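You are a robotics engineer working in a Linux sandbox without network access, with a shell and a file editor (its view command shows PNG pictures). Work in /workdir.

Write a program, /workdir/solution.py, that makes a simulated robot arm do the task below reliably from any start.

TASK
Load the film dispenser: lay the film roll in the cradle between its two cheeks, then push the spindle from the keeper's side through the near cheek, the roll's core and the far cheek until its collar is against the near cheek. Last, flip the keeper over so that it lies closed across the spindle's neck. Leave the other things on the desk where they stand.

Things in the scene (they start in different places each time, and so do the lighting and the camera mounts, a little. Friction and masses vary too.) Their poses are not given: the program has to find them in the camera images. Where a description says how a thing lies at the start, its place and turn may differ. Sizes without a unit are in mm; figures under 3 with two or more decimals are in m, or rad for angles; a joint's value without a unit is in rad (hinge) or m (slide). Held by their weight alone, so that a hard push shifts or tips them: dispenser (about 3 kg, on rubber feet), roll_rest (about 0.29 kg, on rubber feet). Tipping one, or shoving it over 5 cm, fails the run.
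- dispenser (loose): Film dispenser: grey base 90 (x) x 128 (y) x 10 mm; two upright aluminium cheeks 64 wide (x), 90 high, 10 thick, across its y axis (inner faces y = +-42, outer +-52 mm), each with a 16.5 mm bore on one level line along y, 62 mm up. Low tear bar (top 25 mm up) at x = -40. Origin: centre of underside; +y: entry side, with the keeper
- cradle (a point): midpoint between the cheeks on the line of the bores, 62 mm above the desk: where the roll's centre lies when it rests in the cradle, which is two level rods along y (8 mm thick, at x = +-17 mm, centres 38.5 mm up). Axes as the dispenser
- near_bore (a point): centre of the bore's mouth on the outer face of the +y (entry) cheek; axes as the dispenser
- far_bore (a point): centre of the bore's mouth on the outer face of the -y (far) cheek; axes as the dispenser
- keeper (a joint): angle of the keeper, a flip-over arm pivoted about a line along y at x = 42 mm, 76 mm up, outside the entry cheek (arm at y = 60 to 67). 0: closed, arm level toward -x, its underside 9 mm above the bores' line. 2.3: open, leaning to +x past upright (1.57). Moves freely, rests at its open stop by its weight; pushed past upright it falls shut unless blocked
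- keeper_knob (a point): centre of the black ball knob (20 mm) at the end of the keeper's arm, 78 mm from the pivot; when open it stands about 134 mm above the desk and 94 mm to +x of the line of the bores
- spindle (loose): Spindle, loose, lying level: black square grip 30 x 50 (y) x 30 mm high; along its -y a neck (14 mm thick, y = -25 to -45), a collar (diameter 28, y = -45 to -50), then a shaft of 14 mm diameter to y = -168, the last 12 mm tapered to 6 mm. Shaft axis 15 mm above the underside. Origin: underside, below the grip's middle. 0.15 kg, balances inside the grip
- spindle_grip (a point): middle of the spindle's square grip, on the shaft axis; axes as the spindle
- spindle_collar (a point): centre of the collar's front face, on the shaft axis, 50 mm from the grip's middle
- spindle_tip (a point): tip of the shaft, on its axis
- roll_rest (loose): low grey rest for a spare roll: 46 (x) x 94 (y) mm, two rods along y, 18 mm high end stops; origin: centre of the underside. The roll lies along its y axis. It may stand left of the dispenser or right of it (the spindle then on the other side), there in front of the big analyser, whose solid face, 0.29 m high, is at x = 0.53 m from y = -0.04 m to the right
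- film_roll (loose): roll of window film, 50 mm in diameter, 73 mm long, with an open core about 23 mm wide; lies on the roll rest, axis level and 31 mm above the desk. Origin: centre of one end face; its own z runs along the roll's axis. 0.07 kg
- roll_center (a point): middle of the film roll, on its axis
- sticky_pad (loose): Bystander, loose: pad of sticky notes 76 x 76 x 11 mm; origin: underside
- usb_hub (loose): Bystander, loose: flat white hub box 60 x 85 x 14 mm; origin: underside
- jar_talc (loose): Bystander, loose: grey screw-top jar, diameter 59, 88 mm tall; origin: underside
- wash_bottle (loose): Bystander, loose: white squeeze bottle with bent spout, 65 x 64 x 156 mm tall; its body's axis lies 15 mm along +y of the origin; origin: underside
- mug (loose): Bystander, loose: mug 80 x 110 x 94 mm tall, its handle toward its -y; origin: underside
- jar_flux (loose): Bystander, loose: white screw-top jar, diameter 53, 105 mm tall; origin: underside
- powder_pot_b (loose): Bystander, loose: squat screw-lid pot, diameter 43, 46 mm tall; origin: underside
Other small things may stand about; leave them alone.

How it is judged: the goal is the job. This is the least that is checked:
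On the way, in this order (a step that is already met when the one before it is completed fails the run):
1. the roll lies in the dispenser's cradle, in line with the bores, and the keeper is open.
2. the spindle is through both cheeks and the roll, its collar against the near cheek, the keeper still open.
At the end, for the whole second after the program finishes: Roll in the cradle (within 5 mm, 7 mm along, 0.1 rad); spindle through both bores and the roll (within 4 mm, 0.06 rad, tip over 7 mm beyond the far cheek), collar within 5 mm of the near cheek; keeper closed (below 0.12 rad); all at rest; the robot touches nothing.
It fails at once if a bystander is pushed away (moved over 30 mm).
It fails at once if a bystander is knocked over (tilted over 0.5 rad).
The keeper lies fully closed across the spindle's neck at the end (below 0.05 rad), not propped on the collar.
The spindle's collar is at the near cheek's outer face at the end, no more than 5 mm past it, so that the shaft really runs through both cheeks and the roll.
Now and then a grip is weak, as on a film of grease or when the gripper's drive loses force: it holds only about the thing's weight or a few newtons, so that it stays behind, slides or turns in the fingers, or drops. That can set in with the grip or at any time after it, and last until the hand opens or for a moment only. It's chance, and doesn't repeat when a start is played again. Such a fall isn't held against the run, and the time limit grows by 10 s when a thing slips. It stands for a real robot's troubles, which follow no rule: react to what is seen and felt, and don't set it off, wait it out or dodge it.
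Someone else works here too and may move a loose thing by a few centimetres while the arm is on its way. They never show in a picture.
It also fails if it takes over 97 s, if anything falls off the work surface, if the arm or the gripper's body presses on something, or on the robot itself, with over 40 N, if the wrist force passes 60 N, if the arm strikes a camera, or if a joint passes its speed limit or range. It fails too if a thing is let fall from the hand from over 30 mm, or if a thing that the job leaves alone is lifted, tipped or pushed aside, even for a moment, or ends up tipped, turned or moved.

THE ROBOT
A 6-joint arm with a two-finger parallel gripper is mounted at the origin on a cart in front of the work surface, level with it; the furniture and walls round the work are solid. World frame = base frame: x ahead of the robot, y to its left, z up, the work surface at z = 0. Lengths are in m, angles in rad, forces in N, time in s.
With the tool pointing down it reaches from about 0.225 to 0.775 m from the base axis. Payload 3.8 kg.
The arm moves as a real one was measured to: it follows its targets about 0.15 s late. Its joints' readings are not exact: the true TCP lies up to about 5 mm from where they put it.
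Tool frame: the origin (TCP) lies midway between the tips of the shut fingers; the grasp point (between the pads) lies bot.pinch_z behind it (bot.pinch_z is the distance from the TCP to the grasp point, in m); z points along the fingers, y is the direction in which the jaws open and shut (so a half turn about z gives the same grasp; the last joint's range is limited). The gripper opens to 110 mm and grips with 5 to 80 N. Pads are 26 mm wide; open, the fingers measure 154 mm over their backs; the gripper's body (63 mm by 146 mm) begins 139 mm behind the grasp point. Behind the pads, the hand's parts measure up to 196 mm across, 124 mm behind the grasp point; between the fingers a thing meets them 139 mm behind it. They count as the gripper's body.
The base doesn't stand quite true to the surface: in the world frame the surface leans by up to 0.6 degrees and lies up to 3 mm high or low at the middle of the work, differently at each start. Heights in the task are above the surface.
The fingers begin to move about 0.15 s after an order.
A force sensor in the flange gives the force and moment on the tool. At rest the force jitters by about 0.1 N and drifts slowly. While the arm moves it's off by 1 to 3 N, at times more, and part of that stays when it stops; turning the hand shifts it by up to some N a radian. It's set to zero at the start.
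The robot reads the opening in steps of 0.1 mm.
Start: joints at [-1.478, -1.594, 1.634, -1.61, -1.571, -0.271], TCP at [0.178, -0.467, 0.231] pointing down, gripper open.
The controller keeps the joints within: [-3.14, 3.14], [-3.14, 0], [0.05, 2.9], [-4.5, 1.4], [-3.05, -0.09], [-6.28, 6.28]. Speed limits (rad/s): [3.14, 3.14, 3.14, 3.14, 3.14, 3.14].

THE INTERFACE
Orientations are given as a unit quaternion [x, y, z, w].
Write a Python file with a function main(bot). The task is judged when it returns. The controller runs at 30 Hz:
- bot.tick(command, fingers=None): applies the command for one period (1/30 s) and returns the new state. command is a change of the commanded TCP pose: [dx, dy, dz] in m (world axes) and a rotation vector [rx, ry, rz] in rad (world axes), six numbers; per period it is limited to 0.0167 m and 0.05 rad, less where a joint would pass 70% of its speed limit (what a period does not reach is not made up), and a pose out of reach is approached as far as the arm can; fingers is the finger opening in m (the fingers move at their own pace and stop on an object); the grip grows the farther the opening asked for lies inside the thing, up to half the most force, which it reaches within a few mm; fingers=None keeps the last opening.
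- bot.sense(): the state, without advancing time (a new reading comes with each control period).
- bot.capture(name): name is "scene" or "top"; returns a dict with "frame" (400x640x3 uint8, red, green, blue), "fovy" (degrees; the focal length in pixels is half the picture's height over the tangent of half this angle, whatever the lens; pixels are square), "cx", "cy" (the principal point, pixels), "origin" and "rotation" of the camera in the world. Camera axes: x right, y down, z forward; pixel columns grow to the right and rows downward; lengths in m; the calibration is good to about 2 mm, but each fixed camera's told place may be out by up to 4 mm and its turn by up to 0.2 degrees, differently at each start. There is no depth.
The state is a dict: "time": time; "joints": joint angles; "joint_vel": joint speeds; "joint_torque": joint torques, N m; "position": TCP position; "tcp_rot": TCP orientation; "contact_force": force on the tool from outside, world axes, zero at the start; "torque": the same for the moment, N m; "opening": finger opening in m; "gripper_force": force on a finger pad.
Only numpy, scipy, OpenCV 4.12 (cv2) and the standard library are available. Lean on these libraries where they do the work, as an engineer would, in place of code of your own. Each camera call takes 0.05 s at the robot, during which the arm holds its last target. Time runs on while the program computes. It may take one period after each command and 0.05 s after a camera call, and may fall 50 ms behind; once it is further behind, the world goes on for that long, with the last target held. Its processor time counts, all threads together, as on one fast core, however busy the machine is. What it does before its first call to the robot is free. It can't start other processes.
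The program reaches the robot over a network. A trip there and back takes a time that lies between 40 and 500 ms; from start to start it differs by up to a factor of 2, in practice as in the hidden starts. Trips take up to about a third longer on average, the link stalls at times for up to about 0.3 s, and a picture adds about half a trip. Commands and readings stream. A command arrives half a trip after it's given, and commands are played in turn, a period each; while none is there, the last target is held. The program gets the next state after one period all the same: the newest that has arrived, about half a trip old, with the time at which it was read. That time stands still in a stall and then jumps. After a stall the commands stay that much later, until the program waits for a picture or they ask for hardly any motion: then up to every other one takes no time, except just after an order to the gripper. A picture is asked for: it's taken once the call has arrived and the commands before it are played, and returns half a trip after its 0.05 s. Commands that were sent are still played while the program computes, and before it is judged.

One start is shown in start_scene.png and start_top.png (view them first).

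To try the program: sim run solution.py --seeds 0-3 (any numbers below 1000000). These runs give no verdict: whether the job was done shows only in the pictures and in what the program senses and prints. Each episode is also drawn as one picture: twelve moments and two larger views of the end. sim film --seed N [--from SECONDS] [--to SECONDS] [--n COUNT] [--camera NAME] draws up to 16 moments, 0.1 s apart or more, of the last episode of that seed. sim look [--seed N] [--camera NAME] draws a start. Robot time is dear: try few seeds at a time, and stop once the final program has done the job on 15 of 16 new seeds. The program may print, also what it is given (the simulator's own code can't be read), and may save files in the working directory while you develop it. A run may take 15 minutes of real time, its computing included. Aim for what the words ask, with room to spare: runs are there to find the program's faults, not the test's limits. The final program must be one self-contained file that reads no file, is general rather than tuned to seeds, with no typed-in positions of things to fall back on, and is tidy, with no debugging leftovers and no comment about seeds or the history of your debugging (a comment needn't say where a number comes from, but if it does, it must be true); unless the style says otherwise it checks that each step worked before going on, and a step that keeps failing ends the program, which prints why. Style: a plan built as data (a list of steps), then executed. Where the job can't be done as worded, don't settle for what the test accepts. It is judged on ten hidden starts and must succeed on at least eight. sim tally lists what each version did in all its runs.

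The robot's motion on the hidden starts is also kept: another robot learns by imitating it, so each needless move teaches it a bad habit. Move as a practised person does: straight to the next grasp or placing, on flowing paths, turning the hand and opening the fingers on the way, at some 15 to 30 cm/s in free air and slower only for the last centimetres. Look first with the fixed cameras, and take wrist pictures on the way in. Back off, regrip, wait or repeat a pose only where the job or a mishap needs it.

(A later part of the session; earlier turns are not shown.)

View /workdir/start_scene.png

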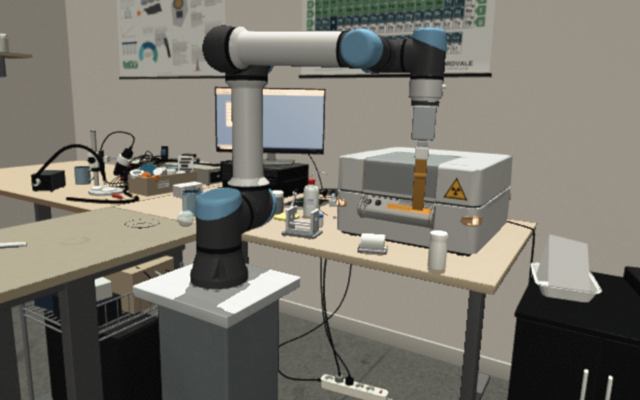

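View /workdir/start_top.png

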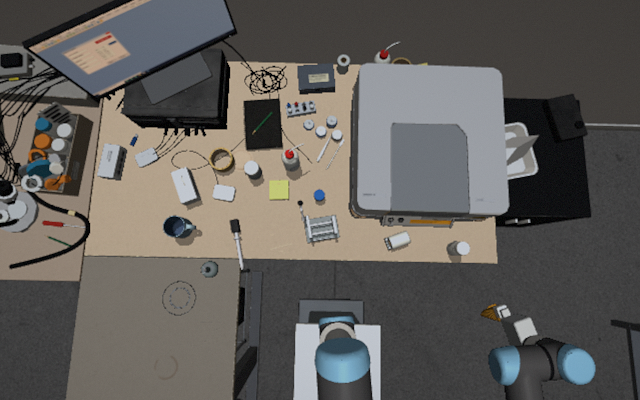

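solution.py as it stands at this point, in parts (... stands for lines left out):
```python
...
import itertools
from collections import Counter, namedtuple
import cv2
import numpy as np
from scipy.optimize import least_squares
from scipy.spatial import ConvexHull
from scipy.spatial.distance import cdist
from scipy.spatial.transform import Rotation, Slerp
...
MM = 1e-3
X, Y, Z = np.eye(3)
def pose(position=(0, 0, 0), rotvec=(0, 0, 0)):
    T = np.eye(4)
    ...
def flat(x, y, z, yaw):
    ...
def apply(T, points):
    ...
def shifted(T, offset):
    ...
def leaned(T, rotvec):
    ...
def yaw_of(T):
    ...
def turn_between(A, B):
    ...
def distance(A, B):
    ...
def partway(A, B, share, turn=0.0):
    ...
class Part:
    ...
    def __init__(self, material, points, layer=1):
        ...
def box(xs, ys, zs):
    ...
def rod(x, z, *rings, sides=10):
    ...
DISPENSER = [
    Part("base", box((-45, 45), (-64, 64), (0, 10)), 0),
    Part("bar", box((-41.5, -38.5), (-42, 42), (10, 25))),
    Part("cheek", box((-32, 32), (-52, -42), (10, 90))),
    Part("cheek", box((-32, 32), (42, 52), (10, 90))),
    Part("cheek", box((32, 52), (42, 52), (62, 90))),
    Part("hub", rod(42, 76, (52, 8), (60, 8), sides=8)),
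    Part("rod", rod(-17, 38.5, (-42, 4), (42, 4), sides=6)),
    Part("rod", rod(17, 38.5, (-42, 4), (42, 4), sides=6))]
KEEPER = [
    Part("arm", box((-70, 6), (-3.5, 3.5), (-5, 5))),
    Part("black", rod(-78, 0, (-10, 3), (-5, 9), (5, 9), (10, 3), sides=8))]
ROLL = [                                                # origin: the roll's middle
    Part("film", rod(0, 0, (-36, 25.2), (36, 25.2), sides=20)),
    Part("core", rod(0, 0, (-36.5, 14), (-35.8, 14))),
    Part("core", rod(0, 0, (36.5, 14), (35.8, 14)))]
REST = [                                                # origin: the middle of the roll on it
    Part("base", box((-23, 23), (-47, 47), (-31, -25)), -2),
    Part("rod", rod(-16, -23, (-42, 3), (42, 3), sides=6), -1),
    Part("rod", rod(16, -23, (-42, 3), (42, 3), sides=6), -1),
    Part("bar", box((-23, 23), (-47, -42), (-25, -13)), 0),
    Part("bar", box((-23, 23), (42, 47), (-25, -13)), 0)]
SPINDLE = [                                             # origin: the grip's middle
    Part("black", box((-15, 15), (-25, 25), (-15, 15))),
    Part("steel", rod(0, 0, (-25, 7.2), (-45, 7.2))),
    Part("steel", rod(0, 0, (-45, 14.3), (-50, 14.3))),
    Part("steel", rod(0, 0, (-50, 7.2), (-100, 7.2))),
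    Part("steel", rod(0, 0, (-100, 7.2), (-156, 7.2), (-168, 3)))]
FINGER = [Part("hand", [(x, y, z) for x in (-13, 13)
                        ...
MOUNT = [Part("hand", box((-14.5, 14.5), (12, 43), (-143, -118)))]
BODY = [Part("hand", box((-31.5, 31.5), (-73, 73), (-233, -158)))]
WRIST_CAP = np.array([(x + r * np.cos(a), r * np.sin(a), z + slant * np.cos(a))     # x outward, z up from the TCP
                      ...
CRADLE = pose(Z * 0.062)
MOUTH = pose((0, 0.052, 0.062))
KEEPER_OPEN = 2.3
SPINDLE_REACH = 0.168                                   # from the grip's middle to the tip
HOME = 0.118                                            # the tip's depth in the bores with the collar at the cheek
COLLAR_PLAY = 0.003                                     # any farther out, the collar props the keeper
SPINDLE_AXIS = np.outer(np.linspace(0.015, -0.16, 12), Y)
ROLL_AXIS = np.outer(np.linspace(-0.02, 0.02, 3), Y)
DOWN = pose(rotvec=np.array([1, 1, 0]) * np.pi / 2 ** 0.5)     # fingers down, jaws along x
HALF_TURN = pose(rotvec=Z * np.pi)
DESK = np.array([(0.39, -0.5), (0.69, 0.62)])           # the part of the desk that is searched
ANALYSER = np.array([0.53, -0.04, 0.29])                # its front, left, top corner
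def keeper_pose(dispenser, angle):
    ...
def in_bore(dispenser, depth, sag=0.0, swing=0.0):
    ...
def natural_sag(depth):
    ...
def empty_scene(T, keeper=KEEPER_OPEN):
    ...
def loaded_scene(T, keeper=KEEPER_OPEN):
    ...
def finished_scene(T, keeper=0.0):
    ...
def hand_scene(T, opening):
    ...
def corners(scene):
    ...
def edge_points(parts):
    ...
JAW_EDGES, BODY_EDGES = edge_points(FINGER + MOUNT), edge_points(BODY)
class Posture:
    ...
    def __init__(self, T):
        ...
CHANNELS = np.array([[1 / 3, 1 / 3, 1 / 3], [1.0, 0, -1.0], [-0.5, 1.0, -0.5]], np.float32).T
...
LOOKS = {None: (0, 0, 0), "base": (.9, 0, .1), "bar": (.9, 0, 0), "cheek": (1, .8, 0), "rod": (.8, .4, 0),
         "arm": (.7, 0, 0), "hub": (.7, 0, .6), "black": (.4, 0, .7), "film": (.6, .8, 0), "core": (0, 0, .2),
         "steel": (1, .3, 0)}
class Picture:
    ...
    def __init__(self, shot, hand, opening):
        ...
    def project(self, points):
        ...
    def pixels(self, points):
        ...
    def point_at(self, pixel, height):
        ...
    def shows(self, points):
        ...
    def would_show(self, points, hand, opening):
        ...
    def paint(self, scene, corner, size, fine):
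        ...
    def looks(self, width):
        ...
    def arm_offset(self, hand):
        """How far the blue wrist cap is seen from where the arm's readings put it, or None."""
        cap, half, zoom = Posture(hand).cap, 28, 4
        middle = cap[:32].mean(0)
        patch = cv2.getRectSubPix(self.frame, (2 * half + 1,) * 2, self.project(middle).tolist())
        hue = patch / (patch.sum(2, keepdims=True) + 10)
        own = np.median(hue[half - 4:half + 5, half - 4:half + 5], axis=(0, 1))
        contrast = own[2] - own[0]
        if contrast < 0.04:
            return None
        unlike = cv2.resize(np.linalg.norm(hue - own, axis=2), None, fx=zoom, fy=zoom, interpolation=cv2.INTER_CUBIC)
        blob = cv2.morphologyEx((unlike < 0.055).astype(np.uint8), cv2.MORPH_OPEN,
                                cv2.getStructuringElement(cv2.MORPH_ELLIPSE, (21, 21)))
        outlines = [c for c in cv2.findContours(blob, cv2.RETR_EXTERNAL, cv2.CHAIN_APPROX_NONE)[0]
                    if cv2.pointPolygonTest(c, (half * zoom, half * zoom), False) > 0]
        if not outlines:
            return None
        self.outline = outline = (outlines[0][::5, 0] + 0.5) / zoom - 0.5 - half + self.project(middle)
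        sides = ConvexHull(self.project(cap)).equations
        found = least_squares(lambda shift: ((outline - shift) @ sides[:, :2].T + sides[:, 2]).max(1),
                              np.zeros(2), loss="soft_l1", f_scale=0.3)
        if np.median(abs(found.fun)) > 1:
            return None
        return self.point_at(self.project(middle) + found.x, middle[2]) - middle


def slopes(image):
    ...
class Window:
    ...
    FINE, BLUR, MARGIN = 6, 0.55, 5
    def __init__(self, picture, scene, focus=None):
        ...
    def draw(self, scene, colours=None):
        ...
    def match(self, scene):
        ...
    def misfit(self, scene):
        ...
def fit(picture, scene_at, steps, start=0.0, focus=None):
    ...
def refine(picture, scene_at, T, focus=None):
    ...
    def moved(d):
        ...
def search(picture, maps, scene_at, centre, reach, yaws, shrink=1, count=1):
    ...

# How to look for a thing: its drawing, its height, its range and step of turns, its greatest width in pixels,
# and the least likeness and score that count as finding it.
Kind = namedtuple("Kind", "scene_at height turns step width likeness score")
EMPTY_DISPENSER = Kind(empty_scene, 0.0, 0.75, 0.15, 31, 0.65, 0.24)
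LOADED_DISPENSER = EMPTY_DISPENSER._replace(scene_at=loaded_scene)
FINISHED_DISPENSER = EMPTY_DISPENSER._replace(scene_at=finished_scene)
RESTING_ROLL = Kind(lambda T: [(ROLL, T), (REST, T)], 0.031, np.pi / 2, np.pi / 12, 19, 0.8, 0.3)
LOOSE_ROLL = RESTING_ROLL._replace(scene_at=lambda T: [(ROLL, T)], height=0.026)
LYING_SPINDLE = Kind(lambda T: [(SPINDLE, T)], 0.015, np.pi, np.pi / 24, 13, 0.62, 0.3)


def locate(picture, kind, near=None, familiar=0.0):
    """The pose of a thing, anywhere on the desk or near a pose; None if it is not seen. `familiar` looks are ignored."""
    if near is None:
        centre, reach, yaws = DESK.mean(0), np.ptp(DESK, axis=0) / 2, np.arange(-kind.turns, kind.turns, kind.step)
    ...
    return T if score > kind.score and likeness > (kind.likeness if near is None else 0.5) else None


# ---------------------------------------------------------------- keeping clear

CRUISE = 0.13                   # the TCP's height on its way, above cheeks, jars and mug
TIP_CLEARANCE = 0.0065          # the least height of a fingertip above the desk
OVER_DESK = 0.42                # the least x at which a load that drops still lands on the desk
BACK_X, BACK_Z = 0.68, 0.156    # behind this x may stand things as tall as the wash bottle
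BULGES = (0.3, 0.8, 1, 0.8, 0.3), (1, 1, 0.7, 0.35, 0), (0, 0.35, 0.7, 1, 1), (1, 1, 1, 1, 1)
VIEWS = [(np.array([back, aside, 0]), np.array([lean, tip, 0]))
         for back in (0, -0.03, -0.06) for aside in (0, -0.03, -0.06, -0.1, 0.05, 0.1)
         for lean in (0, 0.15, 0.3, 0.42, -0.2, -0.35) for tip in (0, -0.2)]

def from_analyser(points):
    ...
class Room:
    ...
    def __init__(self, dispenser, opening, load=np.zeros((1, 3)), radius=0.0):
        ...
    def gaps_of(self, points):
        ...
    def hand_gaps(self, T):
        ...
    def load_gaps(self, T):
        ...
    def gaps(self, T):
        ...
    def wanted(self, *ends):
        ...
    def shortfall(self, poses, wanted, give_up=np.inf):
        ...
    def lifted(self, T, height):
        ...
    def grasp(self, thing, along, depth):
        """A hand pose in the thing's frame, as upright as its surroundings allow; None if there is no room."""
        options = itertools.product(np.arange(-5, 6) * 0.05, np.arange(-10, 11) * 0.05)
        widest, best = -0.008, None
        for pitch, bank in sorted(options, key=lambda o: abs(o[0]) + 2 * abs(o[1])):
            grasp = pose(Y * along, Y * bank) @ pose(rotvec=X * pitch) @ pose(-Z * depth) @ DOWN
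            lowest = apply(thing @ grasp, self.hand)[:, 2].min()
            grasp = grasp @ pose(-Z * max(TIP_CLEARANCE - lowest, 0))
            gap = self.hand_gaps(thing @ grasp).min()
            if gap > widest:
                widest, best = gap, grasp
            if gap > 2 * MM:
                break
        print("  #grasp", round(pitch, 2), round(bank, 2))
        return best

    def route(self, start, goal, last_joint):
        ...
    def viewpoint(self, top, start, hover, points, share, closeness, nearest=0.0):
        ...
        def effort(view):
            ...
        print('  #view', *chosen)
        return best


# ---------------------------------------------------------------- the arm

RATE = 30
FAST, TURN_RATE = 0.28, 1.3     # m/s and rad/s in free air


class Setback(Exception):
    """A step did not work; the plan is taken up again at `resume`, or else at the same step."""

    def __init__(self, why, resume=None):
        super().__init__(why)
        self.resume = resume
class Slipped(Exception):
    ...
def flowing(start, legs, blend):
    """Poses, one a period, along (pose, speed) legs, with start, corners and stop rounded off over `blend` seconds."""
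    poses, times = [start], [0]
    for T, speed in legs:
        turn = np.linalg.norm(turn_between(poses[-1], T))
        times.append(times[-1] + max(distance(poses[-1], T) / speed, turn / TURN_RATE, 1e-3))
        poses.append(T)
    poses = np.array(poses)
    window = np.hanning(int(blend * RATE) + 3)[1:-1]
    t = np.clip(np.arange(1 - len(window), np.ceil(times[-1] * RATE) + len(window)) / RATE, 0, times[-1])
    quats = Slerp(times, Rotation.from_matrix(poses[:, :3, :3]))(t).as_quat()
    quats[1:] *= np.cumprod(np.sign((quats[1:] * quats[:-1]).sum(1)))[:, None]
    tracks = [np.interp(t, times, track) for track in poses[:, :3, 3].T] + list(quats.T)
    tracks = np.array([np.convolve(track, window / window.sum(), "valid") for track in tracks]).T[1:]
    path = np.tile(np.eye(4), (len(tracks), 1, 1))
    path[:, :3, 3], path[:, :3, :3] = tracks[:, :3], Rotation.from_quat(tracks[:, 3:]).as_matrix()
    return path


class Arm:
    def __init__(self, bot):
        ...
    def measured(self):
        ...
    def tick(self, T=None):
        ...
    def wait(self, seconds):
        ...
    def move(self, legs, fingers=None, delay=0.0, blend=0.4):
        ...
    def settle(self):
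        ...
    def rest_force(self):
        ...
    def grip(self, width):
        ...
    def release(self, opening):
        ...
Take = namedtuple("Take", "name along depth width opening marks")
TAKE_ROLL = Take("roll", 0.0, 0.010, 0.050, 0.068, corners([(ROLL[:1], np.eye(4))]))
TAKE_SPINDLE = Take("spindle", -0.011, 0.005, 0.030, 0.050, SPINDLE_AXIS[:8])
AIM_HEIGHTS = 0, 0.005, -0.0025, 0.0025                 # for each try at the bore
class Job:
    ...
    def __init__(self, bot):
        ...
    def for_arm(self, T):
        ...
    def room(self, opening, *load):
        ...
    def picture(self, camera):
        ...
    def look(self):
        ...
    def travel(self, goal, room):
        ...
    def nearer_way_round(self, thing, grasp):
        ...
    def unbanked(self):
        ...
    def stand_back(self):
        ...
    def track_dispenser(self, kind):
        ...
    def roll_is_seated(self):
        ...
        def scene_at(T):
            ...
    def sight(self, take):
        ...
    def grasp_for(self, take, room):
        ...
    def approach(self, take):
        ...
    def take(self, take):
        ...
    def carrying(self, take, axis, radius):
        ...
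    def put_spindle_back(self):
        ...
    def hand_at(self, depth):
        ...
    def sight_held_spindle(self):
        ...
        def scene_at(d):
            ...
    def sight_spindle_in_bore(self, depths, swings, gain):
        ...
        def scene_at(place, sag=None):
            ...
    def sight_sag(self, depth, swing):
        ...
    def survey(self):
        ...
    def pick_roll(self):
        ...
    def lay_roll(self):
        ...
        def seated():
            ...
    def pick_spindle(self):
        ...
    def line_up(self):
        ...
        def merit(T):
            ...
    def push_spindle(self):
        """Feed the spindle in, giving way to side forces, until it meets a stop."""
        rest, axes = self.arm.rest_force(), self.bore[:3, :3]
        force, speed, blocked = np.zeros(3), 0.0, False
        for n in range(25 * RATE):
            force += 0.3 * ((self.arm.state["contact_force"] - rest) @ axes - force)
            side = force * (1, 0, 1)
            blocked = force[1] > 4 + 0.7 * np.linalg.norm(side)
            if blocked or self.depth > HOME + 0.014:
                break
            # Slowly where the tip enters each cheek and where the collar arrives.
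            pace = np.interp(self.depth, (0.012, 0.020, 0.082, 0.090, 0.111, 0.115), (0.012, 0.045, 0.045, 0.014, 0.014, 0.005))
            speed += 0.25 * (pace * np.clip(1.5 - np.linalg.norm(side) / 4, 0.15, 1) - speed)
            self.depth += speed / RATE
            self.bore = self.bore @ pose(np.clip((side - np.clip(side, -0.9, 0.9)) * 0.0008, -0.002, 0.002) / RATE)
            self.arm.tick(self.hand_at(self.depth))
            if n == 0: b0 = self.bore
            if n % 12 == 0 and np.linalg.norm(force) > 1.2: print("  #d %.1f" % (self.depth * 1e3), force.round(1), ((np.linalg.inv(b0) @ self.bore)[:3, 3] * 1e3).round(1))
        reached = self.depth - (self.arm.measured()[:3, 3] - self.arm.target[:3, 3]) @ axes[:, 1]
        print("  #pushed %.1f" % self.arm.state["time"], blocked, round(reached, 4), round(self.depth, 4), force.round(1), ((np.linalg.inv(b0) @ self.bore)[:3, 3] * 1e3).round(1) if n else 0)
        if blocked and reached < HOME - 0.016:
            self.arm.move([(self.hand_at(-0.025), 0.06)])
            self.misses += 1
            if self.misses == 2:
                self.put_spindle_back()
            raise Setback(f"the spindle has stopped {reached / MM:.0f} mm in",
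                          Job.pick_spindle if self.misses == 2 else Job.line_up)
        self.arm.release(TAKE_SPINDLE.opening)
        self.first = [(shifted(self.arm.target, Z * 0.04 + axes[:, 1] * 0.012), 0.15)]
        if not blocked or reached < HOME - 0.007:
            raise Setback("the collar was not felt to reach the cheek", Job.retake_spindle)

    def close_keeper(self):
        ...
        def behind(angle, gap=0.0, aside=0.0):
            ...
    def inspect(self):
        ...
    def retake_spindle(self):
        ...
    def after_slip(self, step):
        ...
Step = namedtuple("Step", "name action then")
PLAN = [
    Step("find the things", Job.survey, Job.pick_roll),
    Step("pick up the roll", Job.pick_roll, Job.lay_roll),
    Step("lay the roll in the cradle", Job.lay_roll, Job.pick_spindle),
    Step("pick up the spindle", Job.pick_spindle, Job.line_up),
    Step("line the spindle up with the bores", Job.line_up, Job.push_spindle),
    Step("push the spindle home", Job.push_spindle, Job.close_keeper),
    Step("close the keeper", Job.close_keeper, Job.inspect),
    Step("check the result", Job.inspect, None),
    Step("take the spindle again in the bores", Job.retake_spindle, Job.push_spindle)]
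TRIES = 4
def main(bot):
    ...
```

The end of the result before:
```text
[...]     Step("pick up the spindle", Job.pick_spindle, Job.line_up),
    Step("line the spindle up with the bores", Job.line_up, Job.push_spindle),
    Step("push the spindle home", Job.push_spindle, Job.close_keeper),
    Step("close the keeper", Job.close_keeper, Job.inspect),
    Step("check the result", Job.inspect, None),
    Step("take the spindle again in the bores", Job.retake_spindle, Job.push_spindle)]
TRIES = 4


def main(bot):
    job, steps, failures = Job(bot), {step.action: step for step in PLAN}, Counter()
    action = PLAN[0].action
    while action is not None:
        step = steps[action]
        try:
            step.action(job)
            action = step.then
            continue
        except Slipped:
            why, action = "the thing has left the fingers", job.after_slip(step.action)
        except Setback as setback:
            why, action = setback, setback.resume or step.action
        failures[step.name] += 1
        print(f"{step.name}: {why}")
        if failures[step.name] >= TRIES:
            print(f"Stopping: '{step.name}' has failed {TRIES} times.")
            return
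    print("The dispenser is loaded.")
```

```bash
cd /workdir && cat dev/wrap.py; cat dev/ed.py; ls -t data | head -20; sim tally | tail -30
```

```text
import pickle, os, sys, time, numpy as np
src=open('/workdir/solution.py').read(); G={'__name__':'sol'}; exec(compile(src,'solution.py','exec'),G)
class Spy:
    def __init__(s,b): s.b=b; s.log=[]; s.pics=[]; s.pinch_z=b.pinch_z
    def sense(s): return s.b.sense()
    def tick(s,c,f=None): st=s.b.tick(c,f); s.log.append((np.array(c),f,st)); return st
    def capture(s,n): c=s.b.capture(n); s.pics.append((n,c,s.b.sense(),len(s.log))); return c
def main(bot):
    spy=Spy(bot)
    try: G['main'](spy)
    finally:
        o=spy.pics[0][1]['origin']; name='r_%d_%d'%(o[0]*1e4,o[1]*1e4)
        pickle.dump((spy.log,spy.pics),open('/workdir/data/%s.pkl'%name,'wb')); print(name,'t=%.1f'%bot.sense()['time'])
def edit(*pairs,f='/workdir/solution.py'):
    s=open(f).read()
    for a,b in pairs:
        if isinstance(a,tuple):
            i=s.index(a[0]); j=s.index(a[1],i); s=s[:i]+b+s[j:]
        else:
            assert s.count(a)==1,(s.count(a),a); s=s.replace(a,b)
    open(f,'w').write(s)
r_4106_787.pkl
r_3847_806.pkl
r_3798_677.pkl
r_3777_937.pkl
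r_3741_719.pkl
r_3716_682.pkl
r_3676_998.pkl
r_3844_751.pkl
r_4058_872.pkl
r_3625_922.pkl
i_3771_939.pkl
i_3831_593.pkl
i_3684_1040.pkl
i_3824_710.pkl
i_3932_1038.pkl
r_3824_710.pkl
r_3932_1038.pkl
r_3588_570.pkl
r_3831_593.pkl
r_4057_729.pkl
version 1, dev/grab.py: 2 runs, on seeds 0-1; peak wrist force 0 N, highest fall 0 mm, largest shift of a thing to be left alone 0 mm
version 2, dev/grab.py: 14 runs, on seeds 2-15; peak wrist force 0 N, highest fall 0 mm, largest shift of a thing to be left alone 0 mm
version 3, dev/exp1.py: 1 runs, on seeds 5; peak wrist force 40 N, highest fall 0 mm, largest shift of a thing to be left alone 0 mm
version 4, dev/wrap.py: 28 runs, on seeds 1,4-8,12,100-107,200-209; peak wrist force 63 N, highest fall 6 mm, largest shift of a thing to be left alone 0 mm
version 5, dev/probe.py: 1 runs, on seeds 4; peak wrist force 7 N, highest fall 0 mm, largest shift of a thing to be left alone 0 mm
version 6, dev/inj.py: 12 runs, on seeds 100-101,104-105,107; peak wrist force 16 N, highest fall 707 mm, largest shift of a thing to be left alone 0 mm
The program as it stands hasn't run.
```

```bash
cd /workdir && cat > /tmp/js.py <<'E'
import pickle,glob,os,numpy as np
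fs=sorted(glob.glob('data/r_*.pkl'),key=os.path.getmtime)[-10:]
for f in fs:
    log,pics=pickle.load(open(f,'rb'))
    v=np.array([l[2]['joint_vel'] for l in log]); t=np.array([l[2]['time'] for l in log]); op=np.array([l[2]['opening'] for l in log])
    i,j=np.unravel_index(abs(v).argmax(),v.shape)
    print(f,len(log),abs(v).max(0).round(2),'at',round(t[i],1),j, log[i][2]['position'].round(2) if hasattr(log[i][2]['position'],'round') else np.round(log[i][2]['position'],2))
E
python3 /tmp/js.py
```

```text
data/r_3625_922.pkl 872 [1.2  0.64 0.66 0.82 0.66 1.4 ] at 3.1 5 [0.29 0.04 0.17]
data/r_4058_872.pkl 856 [0.82 0.62 0.8  0.82 0.98 0.79] at 20.7 4 [0.44 0.38 0.07]
data/r_3844_751.pkl 834 [1.15 0.63 1.01 1.13 0.97 1.47] at 12.8 5 [ 0.48 -0.04  0.13]
data/r_3676_998.pkl 855 [0.82 0.62 0.84 0.98 0.92 0.77] at 20.6 3 [0.52 0.29 0.07]
data/r_3716_682.pkl 845 [1.15 0.63 0.81 0.93 1.02 1.36] at 3.4 5 [0.3  0.03 0.17]
data/r_3741_719.pkl 807 [0.88 0.67 0.89 0.81 0.97 0.89] at 14.3 4 [ 0.45 -0.04  0.06]
data/r_3777_937.pkl 741 [0.67 0.63 0.87 0.99 0.95 1.36] at 6.4 5 [ 0.43 -0.04  0.13]
data/r_3798_677.pkl 1152 [0.8  0.62 0.6  0.67 0.77 2.03] at 21.6 5 [ 0.46 -0.12  0.13]
data/r_3847_806.pkl 821 [1.05 0.69 0.91 1.01 0.99 0.91] at 12.6 0 [ 0.47 -0.03  0.13]
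data/r_4106_787.pkl 908 [1.01 0.6  0.74 1.09 0.93 1.23] at 3.2 5 [0.33 0.02 0.17]
```

```bash
cd /workdir && cat > /tmp/e.py <<'E'
import sys,re; sys.path.insert(0,'dev')
from ed import edit
edit(
("FAST, TURN_RATE = 0.28, 1.3     # m/s and rad/s in free air\n",
 "FAST, TURN_RATE = 0.28, 1.3     # m/s and rad/s in free air\nJOINT_RATE = 1.8                # rad/s for the last joint, which makes up for the swing of the base as well\n"),
("""        times.append(times[-1] + max(distance(poses[-1], T) / speed, turn / TURN_RATE, 1e-3))
""","""        swing = abs(Posture(T).heading - Posture(poses[-1]).heading)
        seconds = max(distance(poses[-1], T) / speed, turn / TURN_RATE, (turn + swing) / JOINT_RATE, 1e-3)
        times.append(times[-1] + seconds)
"""),
("np.pi / 12, 19, 0.8, 0.3)","np.pi / 12, 19, 0.8, 0.25)"),
("np.pi / 24, 13, 0.62, 0.3)","np.pi / 24, 13, 0.62, 0.25)"),
("widest, best = -0.008, None","widest, best = -GENEROSITY, None"),
("OVER_DESK = 0.42 ","GENEROSITY = 0.008              # how far a grasp may reach into the roomy boxes that stand for things\nOVER_DESK = 0.42 "),
)
import shutil; shutil.copy('solution.py','dev/sol_dev.py')
s=open('solution.py').read()
out=[l for l in s.split('\n') if not re.search(r'''print\(["']  #|#dev|if n == 0: b0''',l)]
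s='\n'.join(out).replace('self.outline = outline','outline').replace('for n in range(25 * RATE)','for _ in range(25 * RATE)')
open('solution.py','w').write(s)
E
python3 /tmp/e.py; diff dev/sol_dev.py solution.py | grep -c '^<'; grep -n "print" solution.py; awk 'length>120{print FILENAME":"NR": "length}' solution.py; python3 -m pyflakes solution.py 2>&1 | head; python3 - <<'E'
import re,ast
s=open('/workdir/solution.py').read(); t=ast.parse(s)
names=[n.name for n in ast.walk(t) if isinstance(n,(ast.FunctionDef,ast.ClassDef))]+[x.id for n in t.body if isinstance(n,ast.Assign) for tt in n.targets for x in ast.walk(tt) if isinstance(x,ast.Name)]+list(set(re.findall(r'self\.(\w+)',s)))
print([n for n in names if len(re.findall(r'\b'+n+r'\b',s))<2])
E
```

```text
17
1113:        print(f"{step.name}: {why}")
1115:            print(f"Stopping: '{step.name}' has failed {TRIES} times.")
1117:    print("The dispenser is loaded.")
solution.py:453: 121
solution.py:515: 123
solution.py:571: 126
solution.py:867: 121
solution.py:932: 122
solution.py:959: 124
solution.py:993: 128
['main']
```

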